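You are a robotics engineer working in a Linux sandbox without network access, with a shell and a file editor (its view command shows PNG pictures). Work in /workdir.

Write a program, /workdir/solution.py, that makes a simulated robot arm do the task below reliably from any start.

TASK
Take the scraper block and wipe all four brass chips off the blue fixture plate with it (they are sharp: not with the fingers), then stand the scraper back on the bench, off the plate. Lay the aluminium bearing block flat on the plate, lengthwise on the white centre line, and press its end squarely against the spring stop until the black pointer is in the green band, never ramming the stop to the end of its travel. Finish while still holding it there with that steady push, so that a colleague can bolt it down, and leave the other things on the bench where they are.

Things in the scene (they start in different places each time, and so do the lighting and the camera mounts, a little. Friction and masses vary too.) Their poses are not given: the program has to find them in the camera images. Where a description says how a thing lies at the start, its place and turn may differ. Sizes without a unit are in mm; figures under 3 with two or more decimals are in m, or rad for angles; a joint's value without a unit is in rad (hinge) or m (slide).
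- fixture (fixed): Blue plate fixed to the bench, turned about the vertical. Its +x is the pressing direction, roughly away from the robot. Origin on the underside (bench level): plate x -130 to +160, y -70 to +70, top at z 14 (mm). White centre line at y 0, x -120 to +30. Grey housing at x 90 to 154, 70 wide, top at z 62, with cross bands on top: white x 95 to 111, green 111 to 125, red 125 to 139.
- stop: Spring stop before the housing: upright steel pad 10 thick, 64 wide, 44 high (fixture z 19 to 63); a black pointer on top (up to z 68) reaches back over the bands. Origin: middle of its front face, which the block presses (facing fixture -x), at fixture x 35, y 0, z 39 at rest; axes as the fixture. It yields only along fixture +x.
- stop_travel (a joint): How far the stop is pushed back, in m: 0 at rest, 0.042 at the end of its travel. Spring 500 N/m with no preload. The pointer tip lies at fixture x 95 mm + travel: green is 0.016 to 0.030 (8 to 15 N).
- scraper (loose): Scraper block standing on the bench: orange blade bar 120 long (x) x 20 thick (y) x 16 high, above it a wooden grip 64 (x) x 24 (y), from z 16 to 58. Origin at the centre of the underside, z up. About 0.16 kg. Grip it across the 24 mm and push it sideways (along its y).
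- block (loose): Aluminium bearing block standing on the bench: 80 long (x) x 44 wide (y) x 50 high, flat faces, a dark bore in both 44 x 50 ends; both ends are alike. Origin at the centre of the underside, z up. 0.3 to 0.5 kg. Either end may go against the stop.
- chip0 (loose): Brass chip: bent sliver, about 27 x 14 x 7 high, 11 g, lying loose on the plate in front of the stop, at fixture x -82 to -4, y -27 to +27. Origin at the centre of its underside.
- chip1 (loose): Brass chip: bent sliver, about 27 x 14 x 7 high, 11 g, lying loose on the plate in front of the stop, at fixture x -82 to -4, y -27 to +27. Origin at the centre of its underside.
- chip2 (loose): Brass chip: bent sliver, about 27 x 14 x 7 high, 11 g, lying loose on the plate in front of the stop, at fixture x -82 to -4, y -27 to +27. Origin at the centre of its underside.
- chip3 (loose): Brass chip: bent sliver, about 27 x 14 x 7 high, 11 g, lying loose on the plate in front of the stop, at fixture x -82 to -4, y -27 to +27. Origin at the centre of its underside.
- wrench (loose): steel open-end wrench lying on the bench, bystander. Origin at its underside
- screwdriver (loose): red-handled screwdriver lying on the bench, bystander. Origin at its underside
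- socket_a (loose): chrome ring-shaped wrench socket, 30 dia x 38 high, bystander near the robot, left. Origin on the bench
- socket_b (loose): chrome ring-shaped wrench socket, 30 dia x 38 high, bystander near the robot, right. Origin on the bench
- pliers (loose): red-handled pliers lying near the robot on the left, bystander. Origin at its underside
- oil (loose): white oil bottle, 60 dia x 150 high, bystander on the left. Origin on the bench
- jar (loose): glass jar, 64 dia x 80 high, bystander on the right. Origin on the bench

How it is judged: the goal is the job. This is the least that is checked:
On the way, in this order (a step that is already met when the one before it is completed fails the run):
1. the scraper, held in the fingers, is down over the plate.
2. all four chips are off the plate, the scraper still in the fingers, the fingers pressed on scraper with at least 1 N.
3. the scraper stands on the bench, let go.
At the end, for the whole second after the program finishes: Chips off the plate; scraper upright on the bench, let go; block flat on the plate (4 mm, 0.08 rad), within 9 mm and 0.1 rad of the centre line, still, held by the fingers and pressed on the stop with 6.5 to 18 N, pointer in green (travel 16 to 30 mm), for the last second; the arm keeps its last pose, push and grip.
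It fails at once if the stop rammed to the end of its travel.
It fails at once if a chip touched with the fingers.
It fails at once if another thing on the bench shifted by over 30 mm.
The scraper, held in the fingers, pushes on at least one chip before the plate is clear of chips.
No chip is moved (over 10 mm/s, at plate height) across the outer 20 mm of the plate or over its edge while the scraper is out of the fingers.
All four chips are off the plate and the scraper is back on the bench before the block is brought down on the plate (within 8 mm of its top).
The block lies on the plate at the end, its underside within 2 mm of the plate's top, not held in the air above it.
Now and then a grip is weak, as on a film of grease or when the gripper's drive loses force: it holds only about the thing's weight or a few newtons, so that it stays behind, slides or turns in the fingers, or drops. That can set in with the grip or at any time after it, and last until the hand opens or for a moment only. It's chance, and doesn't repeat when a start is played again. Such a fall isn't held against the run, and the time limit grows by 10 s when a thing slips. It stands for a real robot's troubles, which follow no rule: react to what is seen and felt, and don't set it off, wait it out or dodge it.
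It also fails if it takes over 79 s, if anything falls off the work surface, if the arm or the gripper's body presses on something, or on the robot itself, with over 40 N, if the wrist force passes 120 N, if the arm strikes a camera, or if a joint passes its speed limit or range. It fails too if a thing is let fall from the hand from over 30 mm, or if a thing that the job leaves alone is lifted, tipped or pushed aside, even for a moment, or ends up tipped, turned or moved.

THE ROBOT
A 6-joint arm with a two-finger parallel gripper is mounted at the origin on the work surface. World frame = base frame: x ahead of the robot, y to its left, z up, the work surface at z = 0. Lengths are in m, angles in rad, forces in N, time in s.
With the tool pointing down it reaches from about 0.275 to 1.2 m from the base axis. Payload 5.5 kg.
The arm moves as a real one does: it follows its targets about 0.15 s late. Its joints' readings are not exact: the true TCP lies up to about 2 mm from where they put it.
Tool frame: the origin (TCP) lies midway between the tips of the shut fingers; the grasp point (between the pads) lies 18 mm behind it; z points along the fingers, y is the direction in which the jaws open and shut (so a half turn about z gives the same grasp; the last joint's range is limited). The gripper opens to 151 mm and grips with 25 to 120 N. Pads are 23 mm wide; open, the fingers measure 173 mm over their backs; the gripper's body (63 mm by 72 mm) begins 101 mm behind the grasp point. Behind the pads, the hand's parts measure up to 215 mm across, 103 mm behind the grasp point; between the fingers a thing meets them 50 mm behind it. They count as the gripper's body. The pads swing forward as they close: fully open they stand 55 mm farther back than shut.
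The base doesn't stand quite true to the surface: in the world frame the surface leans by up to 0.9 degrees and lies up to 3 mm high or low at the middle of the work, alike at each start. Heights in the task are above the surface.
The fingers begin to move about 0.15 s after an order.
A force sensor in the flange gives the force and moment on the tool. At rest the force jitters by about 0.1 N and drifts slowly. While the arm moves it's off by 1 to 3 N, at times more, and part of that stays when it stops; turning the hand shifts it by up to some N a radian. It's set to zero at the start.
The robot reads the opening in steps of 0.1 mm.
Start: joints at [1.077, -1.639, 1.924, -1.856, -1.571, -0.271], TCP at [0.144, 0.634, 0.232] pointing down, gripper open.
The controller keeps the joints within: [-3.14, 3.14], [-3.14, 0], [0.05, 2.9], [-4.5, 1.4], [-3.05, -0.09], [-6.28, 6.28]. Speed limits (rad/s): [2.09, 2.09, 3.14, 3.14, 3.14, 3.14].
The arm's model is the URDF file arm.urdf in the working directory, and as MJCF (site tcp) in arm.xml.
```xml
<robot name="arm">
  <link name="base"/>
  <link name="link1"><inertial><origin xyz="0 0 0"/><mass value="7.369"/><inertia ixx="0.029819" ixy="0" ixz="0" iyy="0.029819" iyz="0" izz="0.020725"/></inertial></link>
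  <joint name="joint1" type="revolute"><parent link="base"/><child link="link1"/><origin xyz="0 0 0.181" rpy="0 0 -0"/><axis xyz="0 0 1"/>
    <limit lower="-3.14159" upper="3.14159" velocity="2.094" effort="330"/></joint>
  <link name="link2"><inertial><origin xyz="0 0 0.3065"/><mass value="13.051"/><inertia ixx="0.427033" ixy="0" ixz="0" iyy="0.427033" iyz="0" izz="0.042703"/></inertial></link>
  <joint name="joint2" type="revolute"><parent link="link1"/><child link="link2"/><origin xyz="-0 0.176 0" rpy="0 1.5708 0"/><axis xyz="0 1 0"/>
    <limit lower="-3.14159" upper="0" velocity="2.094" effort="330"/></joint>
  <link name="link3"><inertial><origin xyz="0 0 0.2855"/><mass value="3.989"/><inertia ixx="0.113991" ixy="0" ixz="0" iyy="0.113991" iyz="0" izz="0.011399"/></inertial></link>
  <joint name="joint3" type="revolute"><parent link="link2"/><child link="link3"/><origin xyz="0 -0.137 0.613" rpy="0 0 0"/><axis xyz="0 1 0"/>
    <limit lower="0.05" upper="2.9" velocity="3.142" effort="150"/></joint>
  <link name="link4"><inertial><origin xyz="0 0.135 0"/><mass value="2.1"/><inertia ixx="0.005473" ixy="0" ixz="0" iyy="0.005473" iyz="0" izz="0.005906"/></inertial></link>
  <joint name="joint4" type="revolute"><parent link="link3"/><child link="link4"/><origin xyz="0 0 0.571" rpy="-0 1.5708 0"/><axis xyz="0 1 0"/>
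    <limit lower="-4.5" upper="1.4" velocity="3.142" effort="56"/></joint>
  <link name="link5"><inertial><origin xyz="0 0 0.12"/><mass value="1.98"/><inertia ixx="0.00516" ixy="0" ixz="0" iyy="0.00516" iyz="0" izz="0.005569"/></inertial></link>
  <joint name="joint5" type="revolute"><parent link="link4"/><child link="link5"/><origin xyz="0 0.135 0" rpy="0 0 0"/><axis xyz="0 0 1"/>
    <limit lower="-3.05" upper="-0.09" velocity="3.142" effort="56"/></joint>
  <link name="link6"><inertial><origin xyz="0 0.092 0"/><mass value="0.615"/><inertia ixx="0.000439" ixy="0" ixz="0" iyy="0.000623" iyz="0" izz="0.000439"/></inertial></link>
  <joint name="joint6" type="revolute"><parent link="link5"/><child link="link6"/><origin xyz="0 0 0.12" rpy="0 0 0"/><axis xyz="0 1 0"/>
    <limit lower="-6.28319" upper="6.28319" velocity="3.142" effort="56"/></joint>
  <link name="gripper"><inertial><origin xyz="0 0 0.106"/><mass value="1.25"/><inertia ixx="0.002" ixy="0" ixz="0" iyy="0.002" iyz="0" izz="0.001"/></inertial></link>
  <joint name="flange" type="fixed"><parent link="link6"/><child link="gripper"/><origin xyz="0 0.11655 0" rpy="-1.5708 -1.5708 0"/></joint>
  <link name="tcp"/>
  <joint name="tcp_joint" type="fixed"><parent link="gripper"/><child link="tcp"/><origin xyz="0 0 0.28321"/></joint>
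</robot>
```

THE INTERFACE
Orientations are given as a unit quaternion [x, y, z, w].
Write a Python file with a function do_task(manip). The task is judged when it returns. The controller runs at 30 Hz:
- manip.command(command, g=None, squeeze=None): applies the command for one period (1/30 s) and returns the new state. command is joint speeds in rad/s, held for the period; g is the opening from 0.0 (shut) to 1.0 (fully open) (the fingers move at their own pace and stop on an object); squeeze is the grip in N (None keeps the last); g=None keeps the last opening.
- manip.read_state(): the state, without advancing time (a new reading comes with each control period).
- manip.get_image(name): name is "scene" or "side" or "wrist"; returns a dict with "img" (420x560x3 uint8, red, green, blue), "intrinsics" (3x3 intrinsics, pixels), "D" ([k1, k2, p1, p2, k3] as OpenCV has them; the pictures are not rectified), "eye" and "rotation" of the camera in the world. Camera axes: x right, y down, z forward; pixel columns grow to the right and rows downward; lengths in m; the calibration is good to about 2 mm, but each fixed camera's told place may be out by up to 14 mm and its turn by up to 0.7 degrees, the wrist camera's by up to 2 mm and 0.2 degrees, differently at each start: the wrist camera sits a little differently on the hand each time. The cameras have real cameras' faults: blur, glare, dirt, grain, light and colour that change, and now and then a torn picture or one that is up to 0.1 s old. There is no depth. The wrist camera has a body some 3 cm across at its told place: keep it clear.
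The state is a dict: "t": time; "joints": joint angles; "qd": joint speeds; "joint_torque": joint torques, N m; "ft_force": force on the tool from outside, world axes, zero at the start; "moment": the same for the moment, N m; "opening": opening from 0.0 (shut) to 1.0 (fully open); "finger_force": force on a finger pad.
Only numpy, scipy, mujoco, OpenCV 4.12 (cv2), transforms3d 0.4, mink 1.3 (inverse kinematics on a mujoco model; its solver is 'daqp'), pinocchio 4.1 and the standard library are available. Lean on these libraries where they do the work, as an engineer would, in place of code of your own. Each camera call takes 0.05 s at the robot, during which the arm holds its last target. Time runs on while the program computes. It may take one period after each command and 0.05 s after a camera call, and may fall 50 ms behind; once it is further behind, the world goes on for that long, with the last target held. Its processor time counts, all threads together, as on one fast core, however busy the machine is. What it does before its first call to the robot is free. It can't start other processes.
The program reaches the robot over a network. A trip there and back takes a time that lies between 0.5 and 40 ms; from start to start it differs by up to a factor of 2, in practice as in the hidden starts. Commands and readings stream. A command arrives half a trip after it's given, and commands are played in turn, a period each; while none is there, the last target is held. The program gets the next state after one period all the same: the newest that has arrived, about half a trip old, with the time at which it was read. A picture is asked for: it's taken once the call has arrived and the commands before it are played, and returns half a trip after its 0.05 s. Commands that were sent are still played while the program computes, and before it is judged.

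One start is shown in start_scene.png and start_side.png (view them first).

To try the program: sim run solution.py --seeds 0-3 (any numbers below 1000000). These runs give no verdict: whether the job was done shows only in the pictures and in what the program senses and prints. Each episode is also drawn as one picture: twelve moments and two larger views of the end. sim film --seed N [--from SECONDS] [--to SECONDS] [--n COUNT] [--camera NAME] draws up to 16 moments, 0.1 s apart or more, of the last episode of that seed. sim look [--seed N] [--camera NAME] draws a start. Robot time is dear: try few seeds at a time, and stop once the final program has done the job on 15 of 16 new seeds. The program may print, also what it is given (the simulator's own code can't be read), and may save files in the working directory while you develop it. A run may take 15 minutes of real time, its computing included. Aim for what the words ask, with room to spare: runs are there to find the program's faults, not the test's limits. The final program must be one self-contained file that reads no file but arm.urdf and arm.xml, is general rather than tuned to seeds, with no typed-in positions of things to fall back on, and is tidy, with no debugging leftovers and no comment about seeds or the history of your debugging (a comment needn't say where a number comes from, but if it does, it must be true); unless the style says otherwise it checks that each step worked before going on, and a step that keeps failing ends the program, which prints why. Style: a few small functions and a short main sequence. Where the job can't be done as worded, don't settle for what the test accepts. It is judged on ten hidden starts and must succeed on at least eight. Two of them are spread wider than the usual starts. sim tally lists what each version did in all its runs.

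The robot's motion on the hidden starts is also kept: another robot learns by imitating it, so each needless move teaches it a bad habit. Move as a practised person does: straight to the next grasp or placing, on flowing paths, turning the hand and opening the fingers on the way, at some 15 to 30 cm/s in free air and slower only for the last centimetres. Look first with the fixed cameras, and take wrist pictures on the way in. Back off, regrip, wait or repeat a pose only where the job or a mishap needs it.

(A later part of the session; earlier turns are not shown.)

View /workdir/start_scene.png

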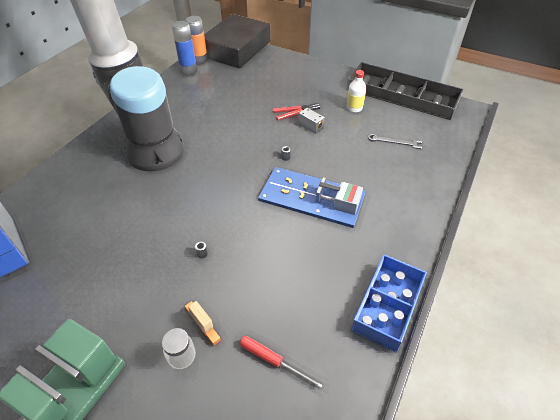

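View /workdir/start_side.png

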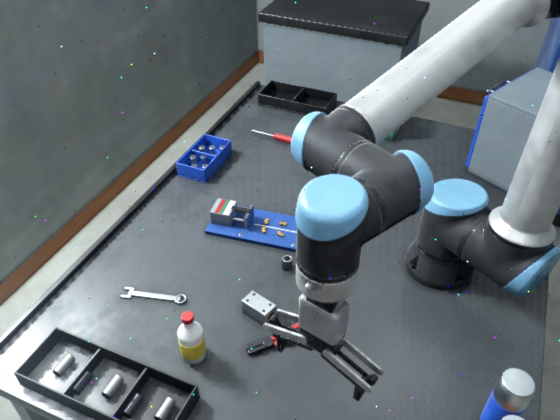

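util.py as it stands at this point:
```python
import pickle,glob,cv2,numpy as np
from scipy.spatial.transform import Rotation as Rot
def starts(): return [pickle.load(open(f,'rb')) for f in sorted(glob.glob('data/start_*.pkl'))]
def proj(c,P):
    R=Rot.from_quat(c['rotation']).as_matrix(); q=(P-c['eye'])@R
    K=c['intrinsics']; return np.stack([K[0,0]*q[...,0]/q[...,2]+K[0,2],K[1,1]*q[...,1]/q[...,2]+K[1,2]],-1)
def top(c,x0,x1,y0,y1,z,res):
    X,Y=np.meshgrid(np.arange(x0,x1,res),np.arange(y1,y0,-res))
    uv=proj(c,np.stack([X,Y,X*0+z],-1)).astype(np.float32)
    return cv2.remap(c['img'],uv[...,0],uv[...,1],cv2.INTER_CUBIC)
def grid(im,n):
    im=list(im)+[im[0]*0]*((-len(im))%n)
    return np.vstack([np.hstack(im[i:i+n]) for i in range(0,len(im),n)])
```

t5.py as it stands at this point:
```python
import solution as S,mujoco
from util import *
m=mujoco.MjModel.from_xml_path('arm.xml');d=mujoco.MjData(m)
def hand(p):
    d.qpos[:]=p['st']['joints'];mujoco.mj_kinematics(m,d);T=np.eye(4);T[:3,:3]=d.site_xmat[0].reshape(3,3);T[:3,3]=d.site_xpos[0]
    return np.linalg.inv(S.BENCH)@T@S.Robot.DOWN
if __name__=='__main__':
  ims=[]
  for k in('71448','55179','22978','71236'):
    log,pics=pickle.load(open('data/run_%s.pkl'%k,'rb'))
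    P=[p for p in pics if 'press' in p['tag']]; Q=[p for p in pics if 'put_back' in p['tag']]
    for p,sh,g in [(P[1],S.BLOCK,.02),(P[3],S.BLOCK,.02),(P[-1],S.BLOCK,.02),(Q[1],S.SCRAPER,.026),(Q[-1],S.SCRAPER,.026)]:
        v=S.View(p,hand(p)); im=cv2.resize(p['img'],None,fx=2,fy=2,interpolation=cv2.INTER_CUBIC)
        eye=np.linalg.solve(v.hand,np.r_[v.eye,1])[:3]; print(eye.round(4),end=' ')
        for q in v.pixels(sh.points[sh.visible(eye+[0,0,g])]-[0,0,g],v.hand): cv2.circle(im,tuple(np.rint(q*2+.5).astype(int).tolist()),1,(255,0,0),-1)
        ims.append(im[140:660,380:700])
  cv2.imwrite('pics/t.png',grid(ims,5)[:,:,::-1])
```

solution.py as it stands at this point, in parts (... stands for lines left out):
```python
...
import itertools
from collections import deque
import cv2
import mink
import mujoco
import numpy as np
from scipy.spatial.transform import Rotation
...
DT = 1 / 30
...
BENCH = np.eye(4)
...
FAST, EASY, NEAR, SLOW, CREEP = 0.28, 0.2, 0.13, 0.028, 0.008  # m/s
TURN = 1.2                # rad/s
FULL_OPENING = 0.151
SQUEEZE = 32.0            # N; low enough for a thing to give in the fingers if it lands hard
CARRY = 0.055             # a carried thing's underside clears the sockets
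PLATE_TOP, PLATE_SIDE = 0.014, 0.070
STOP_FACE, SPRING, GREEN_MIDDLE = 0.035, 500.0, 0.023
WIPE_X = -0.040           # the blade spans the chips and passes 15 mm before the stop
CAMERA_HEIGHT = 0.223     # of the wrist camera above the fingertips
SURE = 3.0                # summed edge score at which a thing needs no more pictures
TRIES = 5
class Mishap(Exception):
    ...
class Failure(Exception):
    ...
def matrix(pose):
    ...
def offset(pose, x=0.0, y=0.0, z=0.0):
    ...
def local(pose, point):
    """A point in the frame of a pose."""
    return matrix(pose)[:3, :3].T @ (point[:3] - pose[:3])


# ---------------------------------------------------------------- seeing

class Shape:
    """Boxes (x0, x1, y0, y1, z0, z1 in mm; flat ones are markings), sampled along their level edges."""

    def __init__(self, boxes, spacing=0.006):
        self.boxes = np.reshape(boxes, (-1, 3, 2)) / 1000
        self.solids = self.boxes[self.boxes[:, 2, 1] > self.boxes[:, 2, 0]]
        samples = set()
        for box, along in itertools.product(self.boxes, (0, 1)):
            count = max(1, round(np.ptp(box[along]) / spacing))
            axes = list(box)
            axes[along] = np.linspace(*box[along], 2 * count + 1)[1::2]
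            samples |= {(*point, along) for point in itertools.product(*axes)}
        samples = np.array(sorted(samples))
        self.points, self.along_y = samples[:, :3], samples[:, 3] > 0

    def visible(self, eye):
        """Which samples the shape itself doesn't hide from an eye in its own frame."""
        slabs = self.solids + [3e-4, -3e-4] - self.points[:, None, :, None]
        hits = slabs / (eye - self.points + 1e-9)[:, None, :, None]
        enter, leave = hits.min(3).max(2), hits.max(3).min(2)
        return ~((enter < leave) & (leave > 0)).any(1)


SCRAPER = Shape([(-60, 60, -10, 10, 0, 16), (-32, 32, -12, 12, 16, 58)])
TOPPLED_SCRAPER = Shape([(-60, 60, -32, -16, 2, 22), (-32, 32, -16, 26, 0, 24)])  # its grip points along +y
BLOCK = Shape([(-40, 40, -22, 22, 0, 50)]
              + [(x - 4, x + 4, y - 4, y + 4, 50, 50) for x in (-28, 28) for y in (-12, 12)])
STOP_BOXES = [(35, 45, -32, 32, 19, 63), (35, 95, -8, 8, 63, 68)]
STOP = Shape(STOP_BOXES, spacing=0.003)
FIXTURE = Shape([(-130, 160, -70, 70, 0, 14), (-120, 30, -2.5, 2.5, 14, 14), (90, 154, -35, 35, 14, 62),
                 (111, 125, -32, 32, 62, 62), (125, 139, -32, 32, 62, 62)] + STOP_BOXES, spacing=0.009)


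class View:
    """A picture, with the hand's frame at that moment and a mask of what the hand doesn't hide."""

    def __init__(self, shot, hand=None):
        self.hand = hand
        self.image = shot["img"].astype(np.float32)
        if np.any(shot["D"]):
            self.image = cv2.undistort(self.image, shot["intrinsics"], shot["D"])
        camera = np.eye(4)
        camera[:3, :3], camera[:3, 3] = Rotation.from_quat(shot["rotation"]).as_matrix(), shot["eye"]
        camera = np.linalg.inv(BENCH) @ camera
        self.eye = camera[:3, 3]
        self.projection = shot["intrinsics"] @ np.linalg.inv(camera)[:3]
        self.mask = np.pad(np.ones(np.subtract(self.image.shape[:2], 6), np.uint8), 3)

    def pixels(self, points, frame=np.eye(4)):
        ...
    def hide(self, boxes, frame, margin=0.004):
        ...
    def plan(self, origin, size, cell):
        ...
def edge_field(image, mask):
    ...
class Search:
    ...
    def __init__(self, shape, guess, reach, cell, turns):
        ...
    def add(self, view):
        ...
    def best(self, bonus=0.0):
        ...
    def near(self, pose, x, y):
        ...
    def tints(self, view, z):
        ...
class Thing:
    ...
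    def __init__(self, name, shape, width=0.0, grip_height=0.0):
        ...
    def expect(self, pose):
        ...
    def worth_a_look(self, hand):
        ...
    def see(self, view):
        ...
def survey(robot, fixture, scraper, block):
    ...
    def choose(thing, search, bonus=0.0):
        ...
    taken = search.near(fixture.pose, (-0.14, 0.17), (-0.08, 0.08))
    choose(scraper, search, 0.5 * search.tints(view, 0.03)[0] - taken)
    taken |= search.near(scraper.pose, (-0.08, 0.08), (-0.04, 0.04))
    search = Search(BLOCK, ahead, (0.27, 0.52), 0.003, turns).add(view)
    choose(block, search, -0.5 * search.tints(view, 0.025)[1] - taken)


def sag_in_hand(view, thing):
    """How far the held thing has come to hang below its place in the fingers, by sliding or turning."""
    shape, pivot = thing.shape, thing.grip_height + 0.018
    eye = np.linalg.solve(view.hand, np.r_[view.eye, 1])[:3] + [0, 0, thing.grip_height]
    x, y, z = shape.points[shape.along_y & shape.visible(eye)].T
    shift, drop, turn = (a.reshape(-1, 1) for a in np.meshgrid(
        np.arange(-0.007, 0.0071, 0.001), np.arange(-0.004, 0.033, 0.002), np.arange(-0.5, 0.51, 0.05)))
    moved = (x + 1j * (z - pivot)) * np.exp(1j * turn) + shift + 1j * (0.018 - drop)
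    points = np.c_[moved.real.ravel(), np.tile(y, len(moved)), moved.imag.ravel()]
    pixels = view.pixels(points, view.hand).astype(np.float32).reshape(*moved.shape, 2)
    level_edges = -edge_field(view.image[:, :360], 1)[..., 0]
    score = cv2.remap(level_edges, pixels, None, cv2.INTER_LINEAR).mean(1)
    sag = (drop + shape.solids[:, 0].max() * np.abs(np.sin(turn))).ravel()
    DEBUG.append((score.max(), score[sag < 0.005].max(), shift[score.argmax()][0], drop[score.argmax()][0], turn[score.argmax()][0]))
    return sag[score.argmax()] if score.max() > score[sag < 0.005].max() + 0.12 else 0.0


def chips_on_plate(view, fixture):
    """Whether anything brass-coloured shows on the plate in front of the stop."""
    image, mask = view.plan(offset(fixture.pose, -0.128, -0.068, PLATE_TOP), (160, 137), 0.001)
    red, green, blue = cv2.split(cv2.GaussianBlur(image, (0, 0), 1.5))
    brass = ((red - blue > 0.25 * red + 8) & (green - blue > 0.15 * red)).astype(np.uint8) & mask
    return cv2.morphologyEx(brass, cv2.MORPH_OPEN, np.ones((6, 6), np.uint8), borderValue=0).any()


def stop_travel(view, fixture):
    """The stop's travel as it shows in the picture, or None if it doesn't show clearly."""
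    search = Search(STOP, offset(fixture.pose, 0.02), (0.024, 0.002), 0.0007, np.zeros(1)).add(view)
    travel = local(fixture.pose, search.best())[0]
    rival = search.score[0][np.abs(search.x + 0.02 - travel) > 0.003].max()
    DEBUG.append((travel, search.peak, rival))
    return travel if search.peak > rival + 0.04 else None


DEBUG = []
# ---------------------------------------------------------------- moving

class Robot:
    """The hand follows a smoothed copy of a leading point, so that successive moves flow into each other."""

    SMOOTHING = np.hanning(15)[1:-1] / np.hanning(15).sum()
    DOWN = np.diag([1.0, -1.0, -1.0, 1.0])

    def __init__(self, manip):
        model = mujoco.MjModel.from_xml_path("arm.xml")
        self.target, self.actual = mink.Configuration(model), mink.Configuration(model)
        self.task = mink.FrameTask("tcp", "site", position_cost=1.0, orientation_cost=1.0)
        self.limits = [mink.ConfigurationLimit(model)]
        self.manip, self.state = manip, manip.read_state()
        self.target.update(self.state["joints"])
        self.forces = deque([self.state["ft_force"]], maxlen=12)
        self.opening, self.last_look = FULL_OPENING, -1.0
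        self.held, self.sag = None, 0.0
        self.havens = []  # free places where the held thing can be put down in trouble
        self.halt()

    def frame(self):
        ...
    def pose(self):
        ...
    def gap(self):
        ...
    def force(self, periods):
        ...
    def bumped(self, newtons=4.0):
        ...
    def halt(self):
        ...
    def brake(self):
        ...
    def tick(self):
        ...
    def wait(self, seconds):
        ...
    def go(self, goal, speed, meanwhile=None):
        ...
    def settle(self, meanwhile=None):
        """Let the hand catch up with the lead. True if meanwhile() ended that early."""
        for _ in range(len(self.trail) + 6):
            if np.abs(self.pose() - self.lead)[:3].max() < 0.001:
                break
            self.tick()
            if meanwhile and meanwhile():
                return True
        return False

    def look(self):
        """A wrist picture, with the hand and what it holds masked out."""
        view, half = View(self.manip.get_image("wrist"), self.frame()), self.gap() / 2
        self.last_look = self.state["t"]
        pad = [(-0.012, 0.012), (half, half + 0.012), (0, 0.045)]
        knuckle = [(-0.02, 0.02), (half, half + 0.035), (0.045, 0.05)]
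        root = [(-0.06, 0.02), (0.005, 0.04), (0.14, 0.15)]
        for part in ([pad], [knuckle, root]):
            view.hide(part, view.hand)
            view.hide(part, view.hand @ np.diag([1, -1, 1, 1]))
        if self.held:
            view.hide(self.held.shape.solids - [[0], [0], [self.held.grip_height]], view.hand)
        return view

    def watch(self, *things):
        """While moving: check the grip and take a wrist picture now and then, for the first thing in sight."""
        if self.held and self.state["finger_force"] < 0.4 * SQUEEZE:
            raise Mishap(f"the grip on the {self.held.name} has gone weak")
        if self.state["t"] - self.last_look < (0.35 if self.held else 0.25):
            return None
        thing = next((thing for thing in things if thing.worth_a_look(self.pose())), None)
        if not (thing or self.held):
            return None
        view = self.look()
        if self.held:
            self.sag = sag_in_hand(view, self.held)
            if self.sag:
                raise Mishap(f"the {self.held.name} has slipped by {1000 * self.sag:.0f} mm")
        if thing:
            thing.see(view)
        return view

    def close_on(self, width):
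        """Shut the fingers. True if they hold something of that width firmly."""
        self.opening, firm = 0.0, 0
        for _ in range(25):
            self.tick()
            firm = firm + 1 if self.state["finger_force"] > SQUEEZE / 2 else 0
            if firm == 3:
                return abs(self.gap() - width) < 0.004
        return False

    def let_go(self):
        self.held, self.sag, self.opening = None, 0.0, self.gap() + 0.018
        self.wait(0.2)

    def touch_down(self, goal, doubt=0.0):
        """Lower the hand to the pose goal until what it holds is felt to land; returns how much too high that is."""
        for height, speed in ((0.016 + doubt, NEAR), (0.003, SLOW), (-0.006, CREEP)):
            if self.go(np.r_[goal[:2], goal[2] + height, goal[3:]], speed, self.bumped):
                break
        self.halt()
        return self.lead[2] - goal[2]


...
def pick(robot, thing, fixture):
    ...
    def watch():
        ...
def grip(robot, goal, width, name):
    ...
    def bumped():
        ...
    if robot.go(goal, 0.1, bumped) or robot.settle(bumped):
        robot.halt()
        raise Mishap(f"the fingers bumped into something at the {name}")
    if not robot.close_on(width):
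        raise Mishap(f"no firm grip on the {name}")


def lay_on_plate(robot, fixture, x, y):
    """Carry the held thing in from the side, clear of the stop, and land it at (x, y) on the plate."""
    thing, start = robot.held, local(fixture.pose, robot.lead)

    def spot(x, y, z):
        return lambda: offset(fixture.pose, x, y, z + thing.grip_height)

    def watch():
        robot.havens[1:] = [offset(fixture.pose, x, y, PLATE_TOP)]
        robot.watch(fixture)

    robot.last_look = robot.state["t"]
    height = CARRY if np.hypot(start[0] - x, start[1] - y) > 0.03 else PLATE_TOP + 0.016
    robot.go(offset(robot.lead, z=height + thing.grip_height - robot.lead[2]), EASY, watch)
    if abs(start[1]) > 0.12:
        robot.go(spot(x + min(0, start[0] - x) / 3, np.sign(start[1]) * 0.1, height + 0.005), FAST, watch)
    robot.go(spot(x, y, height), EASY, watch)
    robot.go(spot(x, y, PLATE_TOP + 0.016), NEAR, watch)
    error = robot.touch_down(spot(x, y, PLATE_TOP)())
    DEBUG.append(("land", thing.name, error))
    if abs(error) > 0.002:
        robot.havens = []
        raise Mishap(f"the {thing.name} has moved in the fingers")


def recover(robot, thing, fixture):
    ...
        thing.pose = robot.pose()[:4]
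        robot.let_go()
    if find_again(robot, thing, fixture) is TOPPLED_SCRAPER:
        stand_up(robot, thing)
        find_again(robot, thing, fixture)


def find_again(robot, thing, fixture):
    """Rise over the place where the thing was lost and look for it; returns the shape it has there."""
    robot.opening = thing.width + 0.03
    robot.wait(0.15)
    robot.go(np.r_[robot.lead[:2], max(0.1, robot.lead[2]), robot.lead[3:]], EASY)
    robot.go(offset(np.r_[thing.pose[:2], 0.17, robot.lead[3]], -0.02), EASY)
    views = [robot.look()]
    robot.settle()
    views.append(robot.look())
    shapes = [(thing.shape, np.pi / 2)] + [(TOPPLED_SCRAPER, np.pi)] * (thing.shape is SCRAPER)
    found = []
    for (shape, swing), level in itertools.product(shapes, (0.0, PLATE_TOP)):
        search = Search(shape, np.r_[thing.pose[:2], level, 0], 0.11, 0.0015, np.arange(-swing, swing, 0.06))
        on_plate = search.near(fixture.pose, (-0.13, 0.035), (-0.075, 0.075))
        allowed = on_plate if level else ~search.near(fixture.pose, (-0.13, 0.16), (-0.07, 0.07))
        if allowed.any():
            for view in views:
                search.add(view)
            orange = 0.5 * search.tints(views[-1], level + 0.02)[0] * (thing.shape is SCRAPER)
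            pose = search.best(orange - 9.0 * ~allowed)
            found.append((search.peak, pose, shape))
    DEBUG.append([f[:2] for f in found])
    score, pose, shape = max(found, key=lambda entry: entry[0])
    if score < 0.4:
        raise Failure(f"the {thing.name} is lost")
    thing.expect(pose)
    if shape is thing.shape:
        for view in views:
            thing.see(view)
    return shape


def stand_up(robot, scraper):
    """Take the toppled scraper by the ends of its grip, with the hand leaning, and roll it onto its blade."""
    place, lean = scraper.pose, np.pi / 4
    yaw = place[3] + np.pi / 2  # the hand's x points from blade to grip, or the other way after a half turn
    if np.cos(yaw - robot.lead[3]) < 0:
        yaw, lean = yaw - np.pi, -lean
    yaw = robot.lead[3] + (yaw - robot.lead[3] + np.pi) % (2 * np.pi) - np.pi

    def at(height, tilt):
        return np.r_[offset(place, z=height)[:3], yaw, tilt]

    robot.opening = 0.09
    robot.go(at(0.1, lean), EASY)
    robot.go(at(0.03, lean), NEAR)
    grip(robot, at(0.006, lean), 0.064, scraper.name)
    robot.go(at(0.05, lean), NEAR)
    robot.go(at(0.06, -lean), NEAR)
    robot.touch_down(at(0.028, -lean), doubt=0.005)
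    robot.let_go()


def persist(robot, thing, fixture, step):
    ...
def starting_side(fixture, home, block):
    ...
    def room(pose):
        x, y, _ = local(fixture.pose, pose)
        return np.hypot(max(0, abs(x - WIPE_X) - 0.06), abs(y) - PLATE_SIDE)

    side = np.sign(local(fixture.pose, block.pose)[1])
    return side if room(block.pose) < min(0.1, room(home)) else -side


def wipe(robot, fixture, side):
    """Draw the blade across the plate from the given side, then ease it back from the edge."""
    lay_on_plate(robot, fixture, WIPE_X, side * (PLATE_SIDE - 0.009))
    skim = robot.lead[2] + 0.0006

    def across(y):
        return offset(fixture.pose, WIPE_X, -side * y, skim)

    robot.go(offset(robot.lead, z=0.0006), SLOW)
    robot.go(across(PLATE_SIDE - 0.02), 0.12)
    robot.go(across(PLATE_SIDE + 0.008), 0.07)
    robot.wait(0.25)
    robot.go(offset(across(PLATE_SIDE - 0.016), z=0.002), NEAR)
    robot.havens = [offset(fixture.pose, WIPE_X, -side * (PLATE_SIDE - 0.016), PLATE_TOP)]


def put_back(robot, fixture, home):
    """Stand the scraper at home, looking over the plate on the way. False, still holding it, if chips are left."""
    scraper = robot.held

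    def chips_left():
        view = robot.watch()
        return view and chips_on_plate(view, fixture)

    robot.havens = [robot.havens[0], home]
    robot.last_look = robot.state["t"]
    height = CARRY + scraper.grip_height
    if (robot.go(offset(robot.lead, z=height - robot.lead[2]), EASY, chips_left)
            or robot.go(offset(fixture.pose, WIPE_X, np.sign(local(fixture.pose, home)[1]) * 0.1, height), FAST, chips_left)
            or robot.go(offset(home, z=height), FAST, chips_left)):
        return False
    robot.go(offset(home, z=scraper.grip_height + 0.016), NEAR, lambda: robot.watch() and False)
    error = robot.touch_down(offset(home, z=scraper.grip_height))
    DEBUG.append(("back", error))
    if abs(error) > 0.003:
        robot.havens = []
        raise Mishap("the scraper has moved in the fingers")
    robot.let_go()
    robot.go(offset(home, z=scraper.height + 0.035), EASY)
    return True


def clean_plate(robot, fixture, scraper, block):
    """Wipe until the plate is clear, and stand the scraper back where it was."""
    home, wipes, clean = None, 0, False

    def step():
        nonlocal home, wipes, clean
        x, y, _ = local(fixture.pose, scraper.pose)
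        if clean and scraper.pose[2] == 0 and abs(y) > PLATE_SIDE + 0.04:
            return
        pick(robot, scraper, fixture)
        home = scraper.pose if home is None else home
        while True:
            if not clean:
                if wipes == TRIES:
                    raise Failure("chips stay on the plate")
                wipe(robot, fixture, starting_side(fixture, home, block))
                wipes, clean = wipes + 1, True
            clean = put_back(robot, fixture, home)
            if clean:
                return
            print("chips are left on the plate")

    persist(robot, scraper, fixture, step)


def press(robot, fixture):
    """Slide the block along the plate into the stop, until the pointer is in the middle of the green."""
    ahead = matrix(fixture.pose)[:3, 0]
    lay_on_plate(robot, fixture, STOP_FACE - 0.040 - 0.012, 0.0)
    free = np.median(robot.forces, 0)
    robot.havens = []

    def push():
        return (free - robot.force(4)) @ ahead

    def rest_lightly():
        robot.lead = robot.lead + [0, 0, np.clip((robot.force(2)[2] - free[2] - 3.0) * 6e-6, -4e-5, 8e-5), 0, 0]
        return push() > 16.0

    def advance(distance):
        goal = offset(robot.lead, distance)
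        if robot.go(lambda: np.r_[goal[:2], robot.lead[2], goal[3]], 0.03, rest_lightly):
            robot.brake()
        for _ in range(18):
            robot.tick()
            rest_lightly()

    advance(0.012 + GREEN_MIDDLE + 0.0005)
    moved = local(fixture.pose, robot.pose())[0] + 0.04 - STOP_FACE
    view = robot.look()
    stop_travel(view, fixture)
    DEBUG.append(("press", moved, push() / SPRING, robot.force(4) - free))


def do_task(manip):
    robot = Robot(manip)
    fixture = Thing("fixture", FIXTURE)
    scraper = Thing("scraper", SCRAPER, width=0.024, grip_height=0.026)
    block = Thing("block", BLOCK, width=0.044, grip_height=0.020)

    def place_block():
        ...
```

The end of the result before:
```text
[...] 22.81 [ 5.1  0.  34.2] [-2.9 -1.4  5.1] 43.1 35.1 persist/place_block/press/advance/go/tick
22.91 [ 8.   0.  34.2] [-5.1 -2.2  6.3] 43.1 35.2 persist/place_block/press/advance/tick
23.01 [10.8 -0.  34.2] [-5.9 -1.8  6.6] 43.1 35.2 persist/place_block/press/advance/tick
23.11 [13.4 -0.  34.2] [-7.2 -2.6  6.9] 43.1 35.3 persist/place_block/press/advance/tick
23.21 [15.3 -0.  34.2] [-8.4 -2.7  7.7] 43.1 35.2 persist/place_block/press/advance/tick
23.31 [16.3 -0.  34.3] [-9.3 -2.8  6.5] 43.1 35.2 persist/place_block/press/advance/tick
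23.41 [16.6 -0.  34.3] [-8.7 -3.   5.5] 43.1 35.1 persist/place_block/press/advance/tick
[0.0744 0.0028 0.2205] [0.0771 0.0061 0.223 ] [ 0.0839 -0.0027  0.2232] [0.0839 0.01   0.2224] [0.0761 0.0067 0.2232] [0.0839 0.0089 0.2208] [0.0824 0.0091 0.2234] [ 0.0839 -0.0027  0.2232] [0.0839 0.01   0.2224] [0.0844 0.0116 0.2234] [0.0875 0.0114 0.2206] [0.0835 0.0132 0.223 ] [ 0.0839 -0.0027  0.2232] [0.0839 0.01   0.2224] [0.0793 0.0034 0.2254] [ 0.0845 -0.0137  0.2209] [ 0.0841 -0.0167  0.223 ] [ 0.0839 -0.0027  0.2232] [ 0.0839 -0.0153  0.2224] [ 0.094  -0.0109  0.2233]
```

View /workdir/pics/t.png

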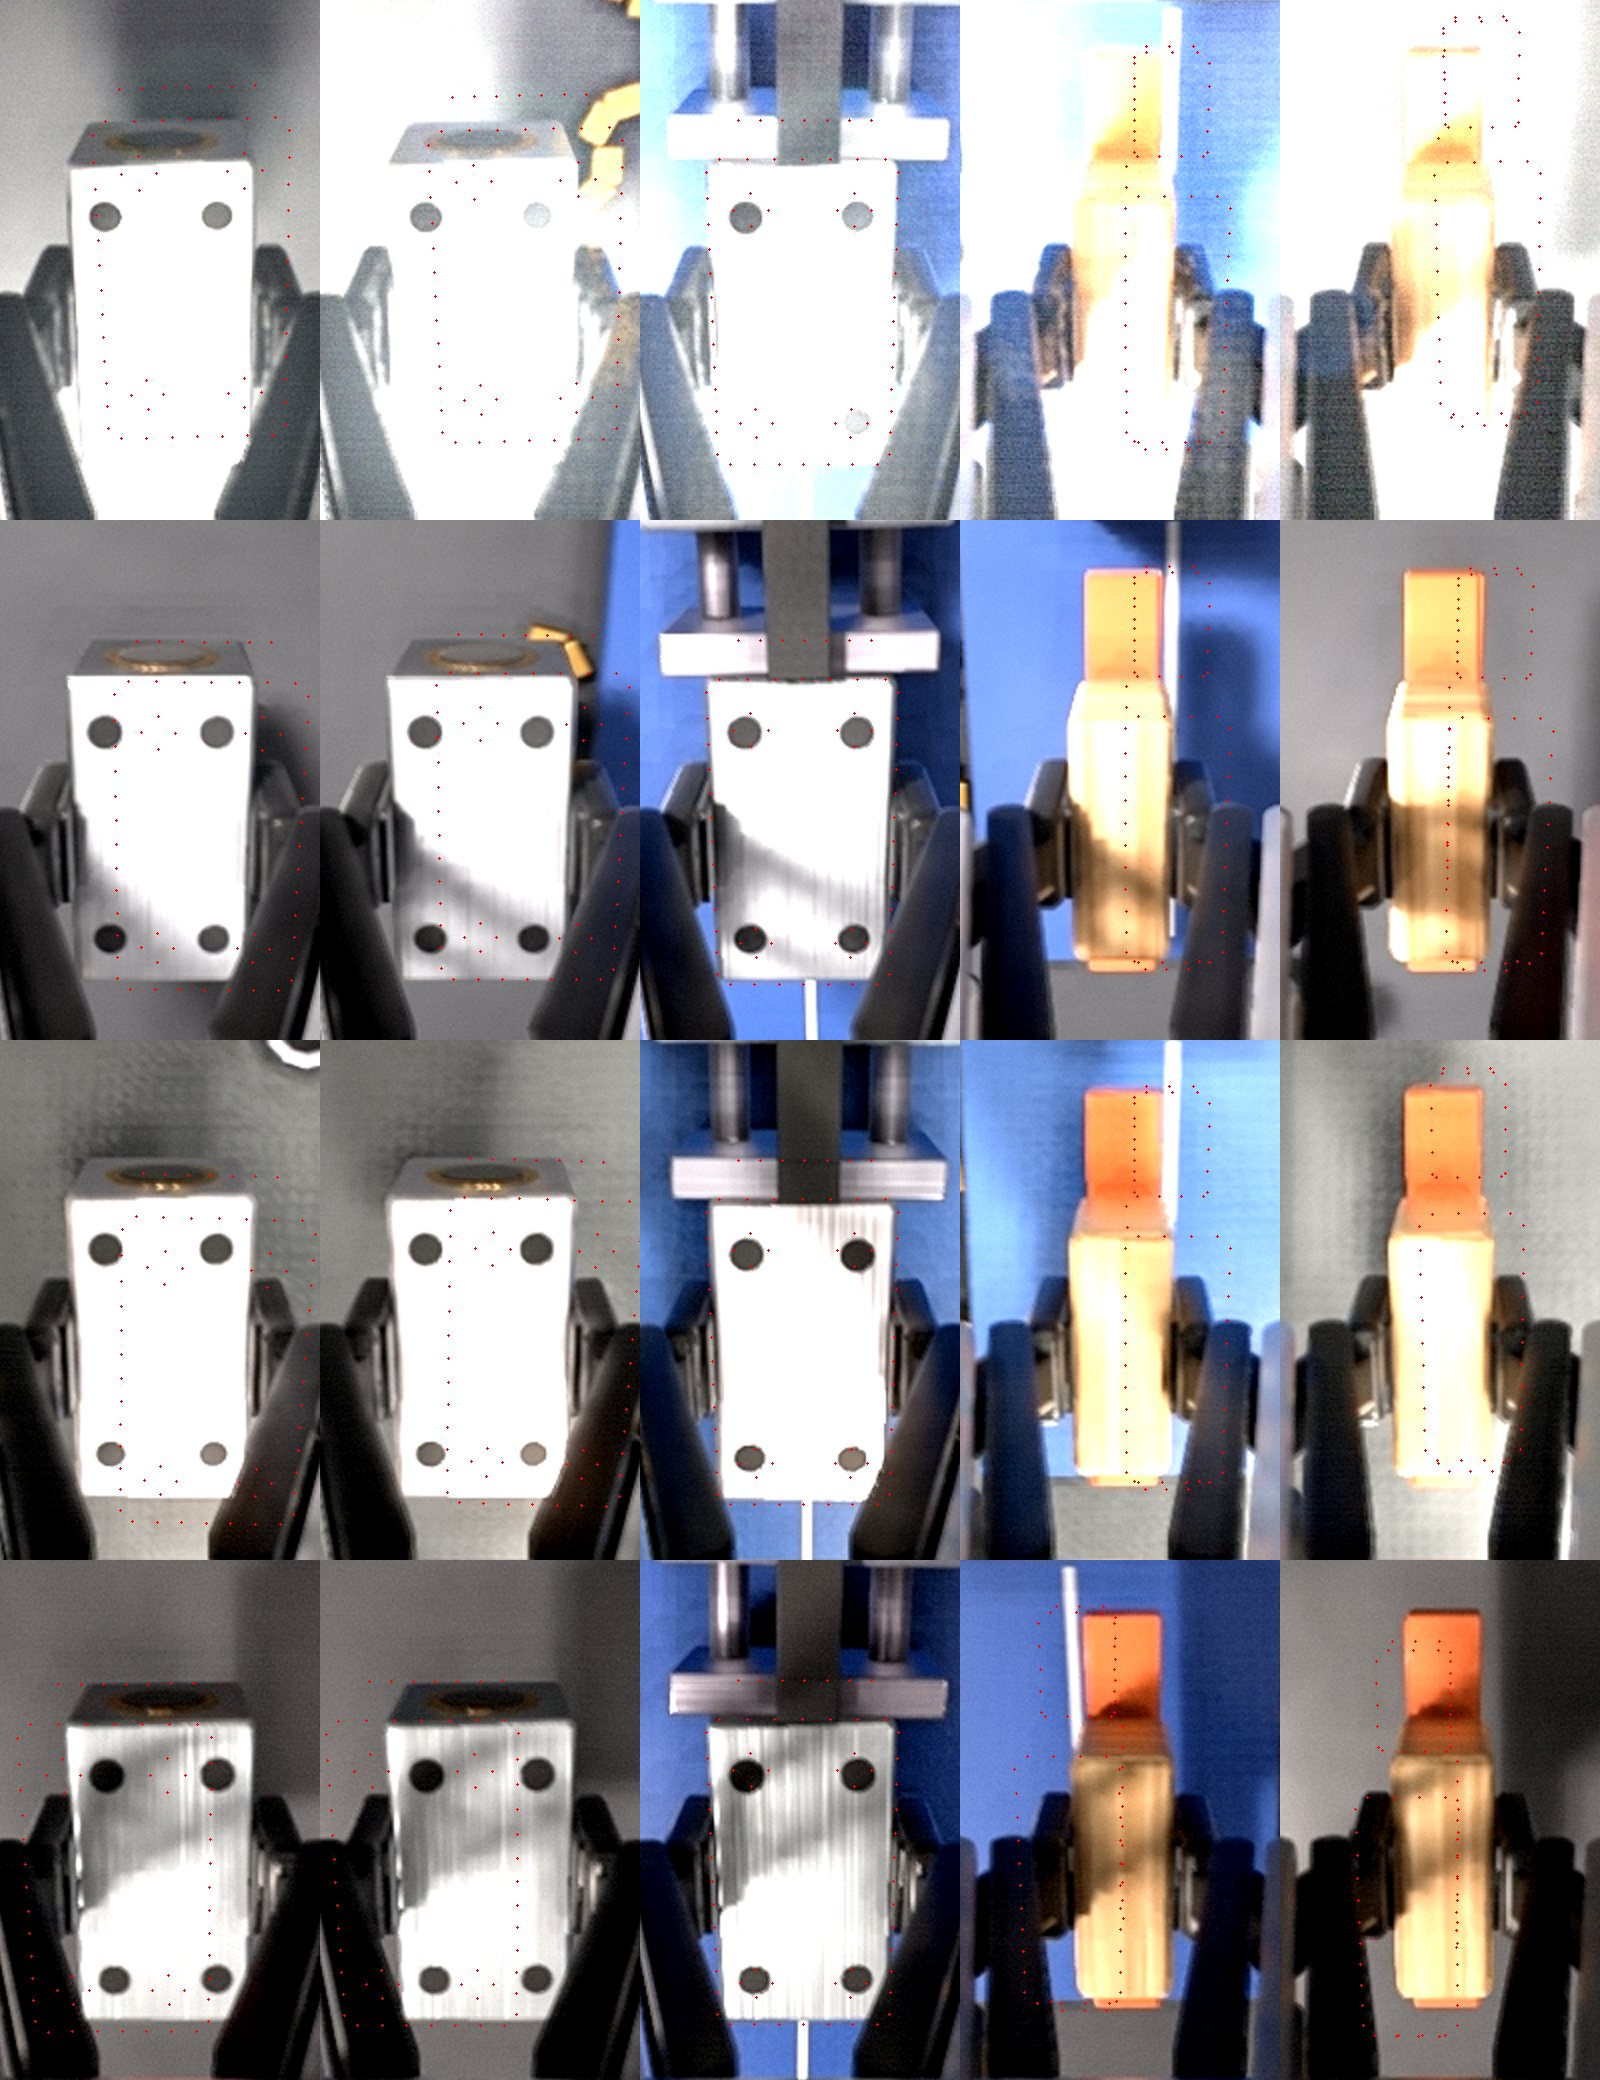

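```bash
cd /workdir; python - <<'E'
s=open('solution.py').read()
def rep(a,b,cnt=1):
    global s
    assert s.count(a)>=1,a
    s=s.replace(a,b)
def between(a,b,new):
    global s
    i=s.index(a); j=s.index(b,i) if b else len(s)
    s=s[:i]+new+s[j:]
rep("(x - 4, x + 4, y - 4, y + 4, 50, 50) for x in (-28, 28) for y in (-12, 12)","(x - 3.5, x + 3.5, y - 3.5, y + 3.5, 50, 50) for x in (-28, 28) for y in (-13, 13)")
between('''    """A picture, with the hand's''','''        self.mask = np.pad''','''    """A picture, with a mask of what the hand doesn't hide. mount is the wrist camera's frame in the hand."""

    def __init__(self, shot, mount=None):
        self.image = shot["img"].astype(np.float32)
        if np.any(shot["D"]):
            self.image = cv2.undistort(self.image, shot["intrinsics"], shot["D"])
        camera = np.eye(4)
        camera[:3, :3], camera[:3, 3] = Rotation.from_quat(shot["rotation"]).as_matrix(), shot["eye"]
        self.camera = np.linalg.inv(BENCH) @ camera
        self.eye = self.camera[:3, 3]
        self.hand = None if mount is None else self.camera @ np.linalg.inv(mount)
        self.projection = shot["intrinsics"] @ np.linalg.inv(self.camera)[:3]
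''')
between('def sag_in_hand','# ---------------------------------------------------------------- moving','''def sag_in_hand(view, thing):
    """How far the held thing has come to hang below its place in the fingers, by sliding or turning."""
    shape, pads = thing.shape, 0.018
    seen = shape.visible(np.linalg.solve(view.hand, np.r_[view.eye, 1])[:3] + [0, 0, thing.grip_height])
    drop, turn = (grid.reshape(-1, 1) for grid in np.meshgrid(np.arange(-0.002, 0.033, 0.002), np.linspace(-0.5, 0.5, 21)))
    upright_edges = np.ascontiguousarray(edge_field(view.image[:, :360], 1)[..., 0])
    score = 0.0
    for across, sign, shifts in ((True, -1, np.arange(-16, 17)), (False, 1, np.arange(-5, 6))):
        x, y, z = shape.points[seen & (shape.along_y == across)].T
        moved = (x + 1j * (z - thing.grip_height - pads)) * np.exp(1j * turn) + 1j * (pads - drop)
        points = np.c_[moved.real.ravel(), np.tile(y, len(moved)), moved.imag.ravel()]
        pixels = view.pixels(points, view.hand).astype(np.float32).reshape(*moved.shape, 2)
        normal = np.float32([0, 1] if across else [1, 0])  # a few pixels' play, for an off-centre grip
        fits = [cv2.remap(upright_edges, pixels + normal * int(shift), None, cv2.INTER_LINEAR).mean(1) for shift in shifts]
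        score = score + np.max(sign * np.array(fits), 0) / 2
    sag = (drop + shape.solids[:, 0].max() * np.abs(np.sin(turn))).ravel()
    DEBUG.append((score.max() - score[sag < 0.006].max(), sag[score.argmax()]))
    return sag[score.argmax()] if score.max() > score[sag < 0.006].max() + 0.1 else 0.0


def chips_on_plate(view, fixture):
    """Whether anything brass-coloured shows on the plate in front of the stop."""
    image, mask = view.plan(offset(fixture.pose, -0.128, -0.068, PLATE_TOP), (160, 137), 0.001)
    for bolt in ((13, 13), (13, 123)):
        cv2.circle(mask, bolt, 9, 0, -1)
    red, green, blue = cv2.split(cv2.GaussianBlur(image, (0, 0), 1.5))
    brass = ((red - blue > 0.2 * red + 8) & (green - blue > 0.12 * red)).astype(np.uint8) & mask
    return cv2.morphologyEx(brass, cv2.MORPH_OPEN, np.ones((6, 6), np.uint8), borderValue=0).any()


def stop_travel(view, fixture):
    """The stop's travel as it shows in the picture."""
    search = Search(STOP, offset(fixture.pose, 0.02), (0.024, 0.002), 0.0007, np.zeros(1)).add(view)
    return local(fixture.pose, search.best())[0]


DEBUG = []
''')
rep('''        self.halt()

    def frame''','''        self.mount = np.linalg.inv(self.frame()) @ View(manip.get_image("wrist")).camera
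        self.halt()

    def frame''')
rep('View(self.manip.get_image("wrist"), self.frame())','View(self.manip.get_image("wrist"), self.mount)')
rep("[:3].max() < 0.001:","[:3].max() < 0.003:")
rep('''        if self.held and self.state["finger_force"] < 0.4 * SQUEEZE:
            raise Mishap(f"the grip on the {self.held.name} has gone weak")
''','''        self.check_grip()
''')
rep('''    def watch(self''','''    def check_grip(self):
        if self.held and self.state["finger_force"] < 0.7 * SQUEEZE:
            raise Mishap(f"the grip on the {self.held.name} has gone weak")

    def watch(self''')
rep('''        if self.held:
            self.sag = sag_in_hand(view, self.held)
            if self.sag:
                raise Mishap(f"the {self.held.name} has slipped by {1000 * self.sag:.0f} mm")
''','''        if self.held and sag_in_hand(view, self.held) and sag_in_hand(self.look(), self.held):
            raise Mishap(f"the {self.held.name} has slipped in the fingers")
''')
rep("self.held, self.sag = None, 0.0\n","self.held = None\n")
rep('''self.held, self.sag, self.opening = None, 0.0, self.gap() + 0.018
        self.wait(0.2)''','''self.held, self.opening = None, self.gap() + 0.018
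        self.wait(0.13)''')
rep("> SQUEEZE / 2 else","> 0.75 * SQUEEZE else")
between('def pick(','def grip(','''def approach(robot, thing, fixture):
    """Come in over the thing, opening the fingers and refining its pose on the way."""
    def watch():
        robot.watch(thing, fixture)

    if robot.lead[2] < 0.09:
        robot.go(np.r_[robot.lead[:2], 0.095, robot.lead[3]], EASY)
    robot.opening = thing.width + 0.024
    way = thing.pose[:2] - robot.lead[:2]
    if np.linalg.norm(way) > 0.15:
        height = 0.18 if robot.lead[2] > 0.18 else 0.12  # from high up the way may lead over the oil bottle
        middle = (robot.lead[:4] + thing.pose) / 2
        middle[:2] *= max(1.0, 0.45 / np.linalg.norm(middle[:2]))  # keep clear of the base
        middle[2] = height + 0.02
        robot.go(middle, FAST, watch)
        short = np.r_[0.04 * way / np.linalg.norm(way), -height, 0]
        robot.go(lambda: thing.pose - short, FAST, watch)
    robot.go(lambda: offset(thing.pose, z=thing.height + 0.04), EASY, watch)
    robot.go(lambda: offset(thing.pose, z=thing.height + 0.005), NEAR, watch)


def pick(robot, thing, fixture):
    """Grip the thing across its width."""
    x, y, z = local(thing.pose, robot.lead)
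    if not (abs(x) < 0.04 and abs(y) < 0.008 and z < thing.height):  # unless the fingers are round it already
        approach(robot, thing, fixture)
    if thing.search.peak < 0.25:
        raise Mishap(f"the {thing.name} doesn't show where it should be")
    grip(robot, offset(thing.pose, z=thing.grip_height), thing.width, thing.name)
    robot.held, robot.havens = thing, [thing.pose]


''')
between('def lay_on_plate(','def find_again(','''def carry(robot, fixture, place, turn_back=None):
    """Lift the held thing, take it round the stop to the pose place() and land it there.

    False, with the thing still in the air, if turn_back holds for two wrist pictures in a row.
    """
    thing, start = robot.held, robot.lead[:4] * [1, 1, 0, 1]
    inner, outer = sorted((local(fixture.pose, end) for end in (start, place())), key=lambda end: abs(end[1]))
    low = place()[2] + thing.grip_height + 0.016
    high = CARRY + thing.grip_height if np.linalg.norm((outer - inner)[:2]) > 0.03 else low

    def over(height):
        return lambda: np.r_[place()[:2], height, place()[3]]

    def watch():
        robot.havens[1:] = [place()]
        view = robot.watch(fixture)
        return view and turn_back and turn_back(view) and turn_back(robot.look())

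    legs = [(offset(start, z=high), EASY), (over(high), FAST), (over(low), NEAR)]
    side = np.sign(outer[1])
    if side * inner[1] < 0.1 < side * outer[1] - 0.02:
        gate = inner[0] + min(0, outer[0] - inner[0]) / 3
        legs.insert(1, (offset(fixture.pose, min(gate, -0.017), side * 0.1, high + 0.005), FAST))
    robot.last_look = robot.state["t"]
    if any(robot.go(goal, speed, watch) for goal, speed in legs):
        return False
    error = robot.touch_down(offset(place(), z=thing.grip_height))
    DEBUG.append(("land", thing.name, error))
    robot.havens = []
    if abs(error) > 0.002:
        raise Mishap(f"the {thing.name} has moved in the fingers")
    return True


def put_down(robot):
    """Stand a badly held thing on the nearest free place."""
    thing = robot.held
    haven = min(robot.havens, key=lambda place: np.linalg.norm(place[:2] - robot.lead[:2]))
    goal = offset(haven, z=thing.grip_height + sag_in_hand(robot.look(), thing))
    if np.linalg.norm(haven[:2] - robot.lead[:2]) > 0.008:
        height = max(robot.lead[2], goal[2] - haven[2] + CARRY)
        robot.go(np.r_[robot.lead[:2], height, robot.lead[3]], EASY)
        robot.go(np.r_[goal[:2], height, goal[3]], EASY)
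    robot.touch_down(goal, doubt=0.008)


def recover(robot, thing, fixture):
    """After a mishap: put down what is still held, find the thing again and stand it up if it fell over."""
    robot.brake()
    if robot.held and robot.havens:
        put_down(robot)
    if robot.held:
        place = robot.pose()[:4]
        x, y, _ = local(fixture.pose, place)
        place[2] = PLATE_TOP if -0.13 < x < 0.16 and abs(y) < PLATE_SIDE else 0.0
        robot.let_go()
        robot.wait(0.25)
        thing.expect(place)
        thing.see(robot.look())
        if thing.search.peak > 0.25:
            return
    if find_again(robot, thing, fixture) is TOPPLED_SCRAPER:
        stand_up(robot, thing)
        if find_again(robot, thing, fixture) is TOPPLED_SCRAPER:
            raise Mishap("the scraper has fallen over again")


''')
rep('''    robot.go(at(0.03, lean), NEAR)
    grip(robot, at(0.006, lean), 0.064, scraper.name)''','''    robot.go(at(0.03, lean), NEAR)
    grip(robot, at(0.009, lean), 0.064, scraper.name)''')
rep("at(0.028, -lean)","at(0.032, -lean)")
between('def wipe(',None,'''def wipe(robot, fixture, side):
    """Draw the blade across the plate from the given side, then ease it back from the edge."""
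    def across(y, z=PLATE_TOP):
        return offset(fixture.pose, WIPE_X, -side * y, z)

    carry(robot, fixture, lambda: across(0.009 - PLATE_SIDE))
    skim = robot.lead[2] + 0.0006
    robot.go(offset(robot.lead, z=0.0006), SLOW)
    robot.go(across(PLATE_SIDE - 0.02, skim), 0.12)
    robot.go(across(PLATE_SIDE + 0.008, skim), 0.07)
    robot.wait(0.25)
    robot.go(across(PLATE_SIDE - 0.016, skim + 0.002), NEAR)
    robot.havens = [across(PLATE_SIDE - 0.016)]


def clean_plate(robot, fixture, scraper, block):
    """Wipe until no chip shows on the plate, and stand the scraper back where it was."""
    home, wipes, clean = None, 0, False

    def step():
        nonlocal home, wipes, clean
        if clean and np.linalg.norm((scraper.pose - home)[:3]) < 0.02:
            return  # it came to stand at home in a mishap
        pick(robot, scraper, fixture)
        home = scraper.pose if home is None else home
        while robot.held:
            if not clean:
                if wipes == TRIES:
                    raise Failure("chips stay on the plate")
                wipe(robot, fixture, starting_side(fixture, home, block))
                wipes, clean = wipes + 1, True
            clean = carry(robot, fixture, lambda: home, turn_back=lambda view: chips_on_plate(view, fixture))
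            if clean:
                robot.let_go()
            else:
                print("chips are left on the plate")

    persist(robot, scraper, fixture, step)


def slide(robot, distance, push):
    """Slide the held block along its length, resting lightly on the plate; stop early at a hard push()."""
    def too_hard():
        onward, downward = push()
        robot.lead = robot.lead + [0, 0, np.clip(6e-6 * (downward - 5.0), -4e-5, 8e-5), 0, 0]
        return distance > 0 and onward > 17.0

    goal = offset(robot.lead, distance)
    if robot.go(lambda: np.r_[goal[:2], robot.lead[2], goal[3]], 0.035, too_hard):
        robot.brake()
    for _ in range(20):
        robot.tick()
        too_hard()


def press(robot, fixture, block):
    """Lay the block before the stop and push until the pointer is in the middle of the green."""
    touching, travel = STOP_FACE - 0.040, -0.012
    pick(robot, block, fixture)
    carry(robot, fixture, lambda: offset(fixture.pose, touching + travel, 0, PLATE_TOP))
    unloaded = np.median(robot.forces, 0)

    def push():
        force = unloaded - robot.force(3)
        return force @ matrix(fixture.pose)[:3, 0], -force[2]

    for _ in range(3):
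        slide(robot, GREEN_MIDDLE - travel + 0.0005, push)
        moved = local(fixture.pose, robot.pose())[0] - touching
        seen = stop_travel(robot.look(), fixture)
        robot.tick()
        felt = (push()[0] - PLATE_DRAG) / SPRING
        travel = np.median([moved, seen, felt])
        DEBUG.append(("press", moved, seen, felt, push()[1]))
        if moved - travel > 0.008 or abs(felt - travel) > 0.007 or robot.state["finger_force"] < 0.7 * SQUEEZE:
            break
        if abs(travel - GREEN_MIDDLE) < 0.003:
            print(f"holding the block on the stop: {1000 * travel:.0f} mm, {SPRING * travel:.1f} N")
            return
    slide(robot, -max(travel, 0) - 0.005, push)
    raise Mishap("the push on the stop doesn't hold")


def do_task(manip):
    robot = Robot(manip)
    fixture = Thing("fixture", FIXTURE)
    scraper = Thing("scraper", SCRAPER, width=0.024, grip_height=0.026)
    block = Thing("block", BLOCK, width=0.044, grip_height=0.020)
    try:
        survey(robot, fixture, scraper, block)
        clean_plate(robot, fixture, scraper, block)
        scene_error = fixture.pose - fixture.search.guess
        block.expect(block.pose + scene_error * [1, 1, 0, 0])
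        persist(robot, block, fixture, lambda: press(robot, fixture, block))
    except Failure as why:
        print("stopped:", why)
''')
rep("WIPE_X =","PLATE_DRAG = 1.0          # N of the push that goes into friction on the plate\nWIPE_X =")
open('solution.py','w').write(s)
E
cat > t6.py <<'E'
import solution as S,time,sys
from util import *; from t5 import hand
for fn in sorted(glob.glob('data/run_*')):
    log,pics=pickle.load(open(fn,'rb')); print(fn)
    last=[p for p in pics if p['name']=='wrist'][-1]; mount=np.linalg.inv(hand(last))@S.View(last).camera
    for tagk,th in((('wipe','put_back'),S.Thing('s',S.SCRAPER,.024,.026)),(('press',),S.Thing('b',S.BLOCK,.044,.02))):
      for fake in(0,.008,.015,.025):
        th2=S.Thing('x',th.shape,th.width,th.grip_height-fake); S.DEBUG.clear(); t=time.time()
        for p in pics:
            if any(k in p['tag'] for k in tagk) and 'watch' in p['tag']: S.sag_in_hand(S.View(p,mount),th2)
        print('  ',th.name,fake,' '.join('%.2f/%.0f'%(a,b*1e3) for a,b in S.DEBUG),'%.0fms'%((time.time()-t)*1e3/max(1,len(S.DEBUG))))
E
python t6.py
```

```text
data/run_22978.pkl
   s 0 0.01/9 0.02/9 0.03/11 0.04/9 0.05/9 0.07/9 19ms
   s 0.008 0.09/17 0.14/17 0.13/19 0.17/17 0.17/17 0.15/17 17ms
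   s 0.015 0.11/25 0.19/25 0.13/25 0.24/25 0.20/25 0.16/25 19ms
   s 0.025 0.16/30 0.20/30 0.15/35 0.25/35 0.20/35 0.19/35 17ms
   b 0 0.00/4 0.00/4 0.00/4 0.00/4 0.00/4 0.00/4 20ms
   b 0.008 0.20/12 0.26/12 0.28/12 0.28/12 0.26/12 0.28/12 16ms
   b 0.015 0.32/20 0.33/20 0.34/20 0.33/20 0.30/20 0.33/20 18ms
   b 0.025 0.29/30 0.28/30 0.25/30 0.27/30 0.26/30 0.30/30 18ms
data/run_36731.pkl
   s 0  0ms
   s 0.008  0ms
   s 0.015  0ms
   s 0.025  0ms
   b 0  0ms
   b 0.008  0ms
   b 0.015  0ms
   b 0.025  0ms
data/run_55179.pkl
   s 0 0.00/4 0.00/2 0.02/8 0.00/2 0.00/2 0.00/15 0.00/-2 0.00/4 0.00/-2 0.00/-2 0.00/4 0.00/-2 0.01/6 17ms
   s 0.008 0.06/12 0.07/12 0.09/16 0.05/10 0.06/10 0.04/10 0.03/6 0.09/12 0.05/10 0.05/12 0.07/10 0.06/10 0.05/14 18ms
   s 0.015 0.15/18 0.17/18 0.17/22 0.16/14 0.18/16 0.13/18 0.12/22 0.20/14 0.19/24 0.18/14 0.17/18 0.20/18 0.13/22 18ms
   s 0.025 0.17/30 0.16/28 0.10/32 0.13/24 0.16/26 0.13/32 0.11/24 0.13/24 0.14/24 0.13/24 0.14/28 0.17/24 0.12/23 18ms
   b 0 0.00/2 0.00/2 0.00/2 0.00/2 0.00/2 20ms
   b 0.008 0.14/10 0.22/10 0.21/10 0.20/10 0.20/10 20ms
   b 0.015 0.25/18 0.29/18 0.28/18 0.26/18 0.23/18 21ms
   b 0.025 0.33/28 0.31/28 0.30/28 0.30/28 0.33/28 21ms
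data/run_71236.pkl
   s 0 0.03/6 0.02/6 0.02/6 0.01/6 0.01/6 0.02/6 0.01/6 0.01/6 0.01/6 0.01/6 0.02/6 16ms
   s 0.008 0.13/14 0.11/14 0.09/12 0.09/12 0.10/12 0.18/14 0.17/12 0.14/12 0.16/12 0.14/12 0.14/12 16ms
   s 0.015 0.20/20 0.20/20 0.21/20 0.20/20 0.24/20 0.23/20 0.27/20 0.28/20 0.27/20 0.25/20 0.26/20 17ms
   s 0.025 0.25/30 0.25/30 0.25/30 0.24/30 0.25/30 0.23/30 0.29/30 0.27/30 0.24/30 0.23/30 0.25/30 17ms
   b 0 0.00/4 0.00/4 0.00/6 0.00/2 0.00/2 0.00/4 16ms
   b 0.008 0.14/12 0.24/16 0.24/14 0.23/16 0.23/14 0.16/16 13ms
   b 0.015 0.20/22 0.25/22 0.26/22 0.26/22 0.25/22 0.17/22 12ms
   b 0.025 0.29/32 0.34/32 0.35/32 0.32/32 0.33/32 0.31/32 12ms
data/run_71448.pkl
   s 0 0.02/38 0.06/25 0.03/9 0.02/11 0.02/9 0.00/3 0.01/9 0.00/9 0.00/-2 15ms
   s 0.008 0.03/16 0.05/30 0.04/17 0.04/19 0.04/19 0.04/11 0.03/17 0.03/13 0.01/6 15ms
   s 0.015 0.08/24 0.06/38 0.09/23 0.11/27 0.08/27 0.08/19 0.10/25 0.12/21 0.09/12 16ms
   s 0.025 0.10/32 0.06/28 0.08/35 0.11/35 0.14/31 0.10/31 0.15/35 0.16/31 0.09/31 14ms
   b 0 0.00/-2 0.02/10 0.00/-2 0.00/-2 0.00/-2 0.00/-2 16ms
   b 0.008 0.02/16 0.01/18 0.00/6 0.00/4 0.00/4 0.00/4 17ms
   b 0.015 0.13/24 0.13/12 0.11/12 0.08/10 0.05/12 0.04/12 14ms
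   b 0.025 0.22/34 0.20/22 0.16/22 0.13/20 0.10/22 0.10/22 15ms
```

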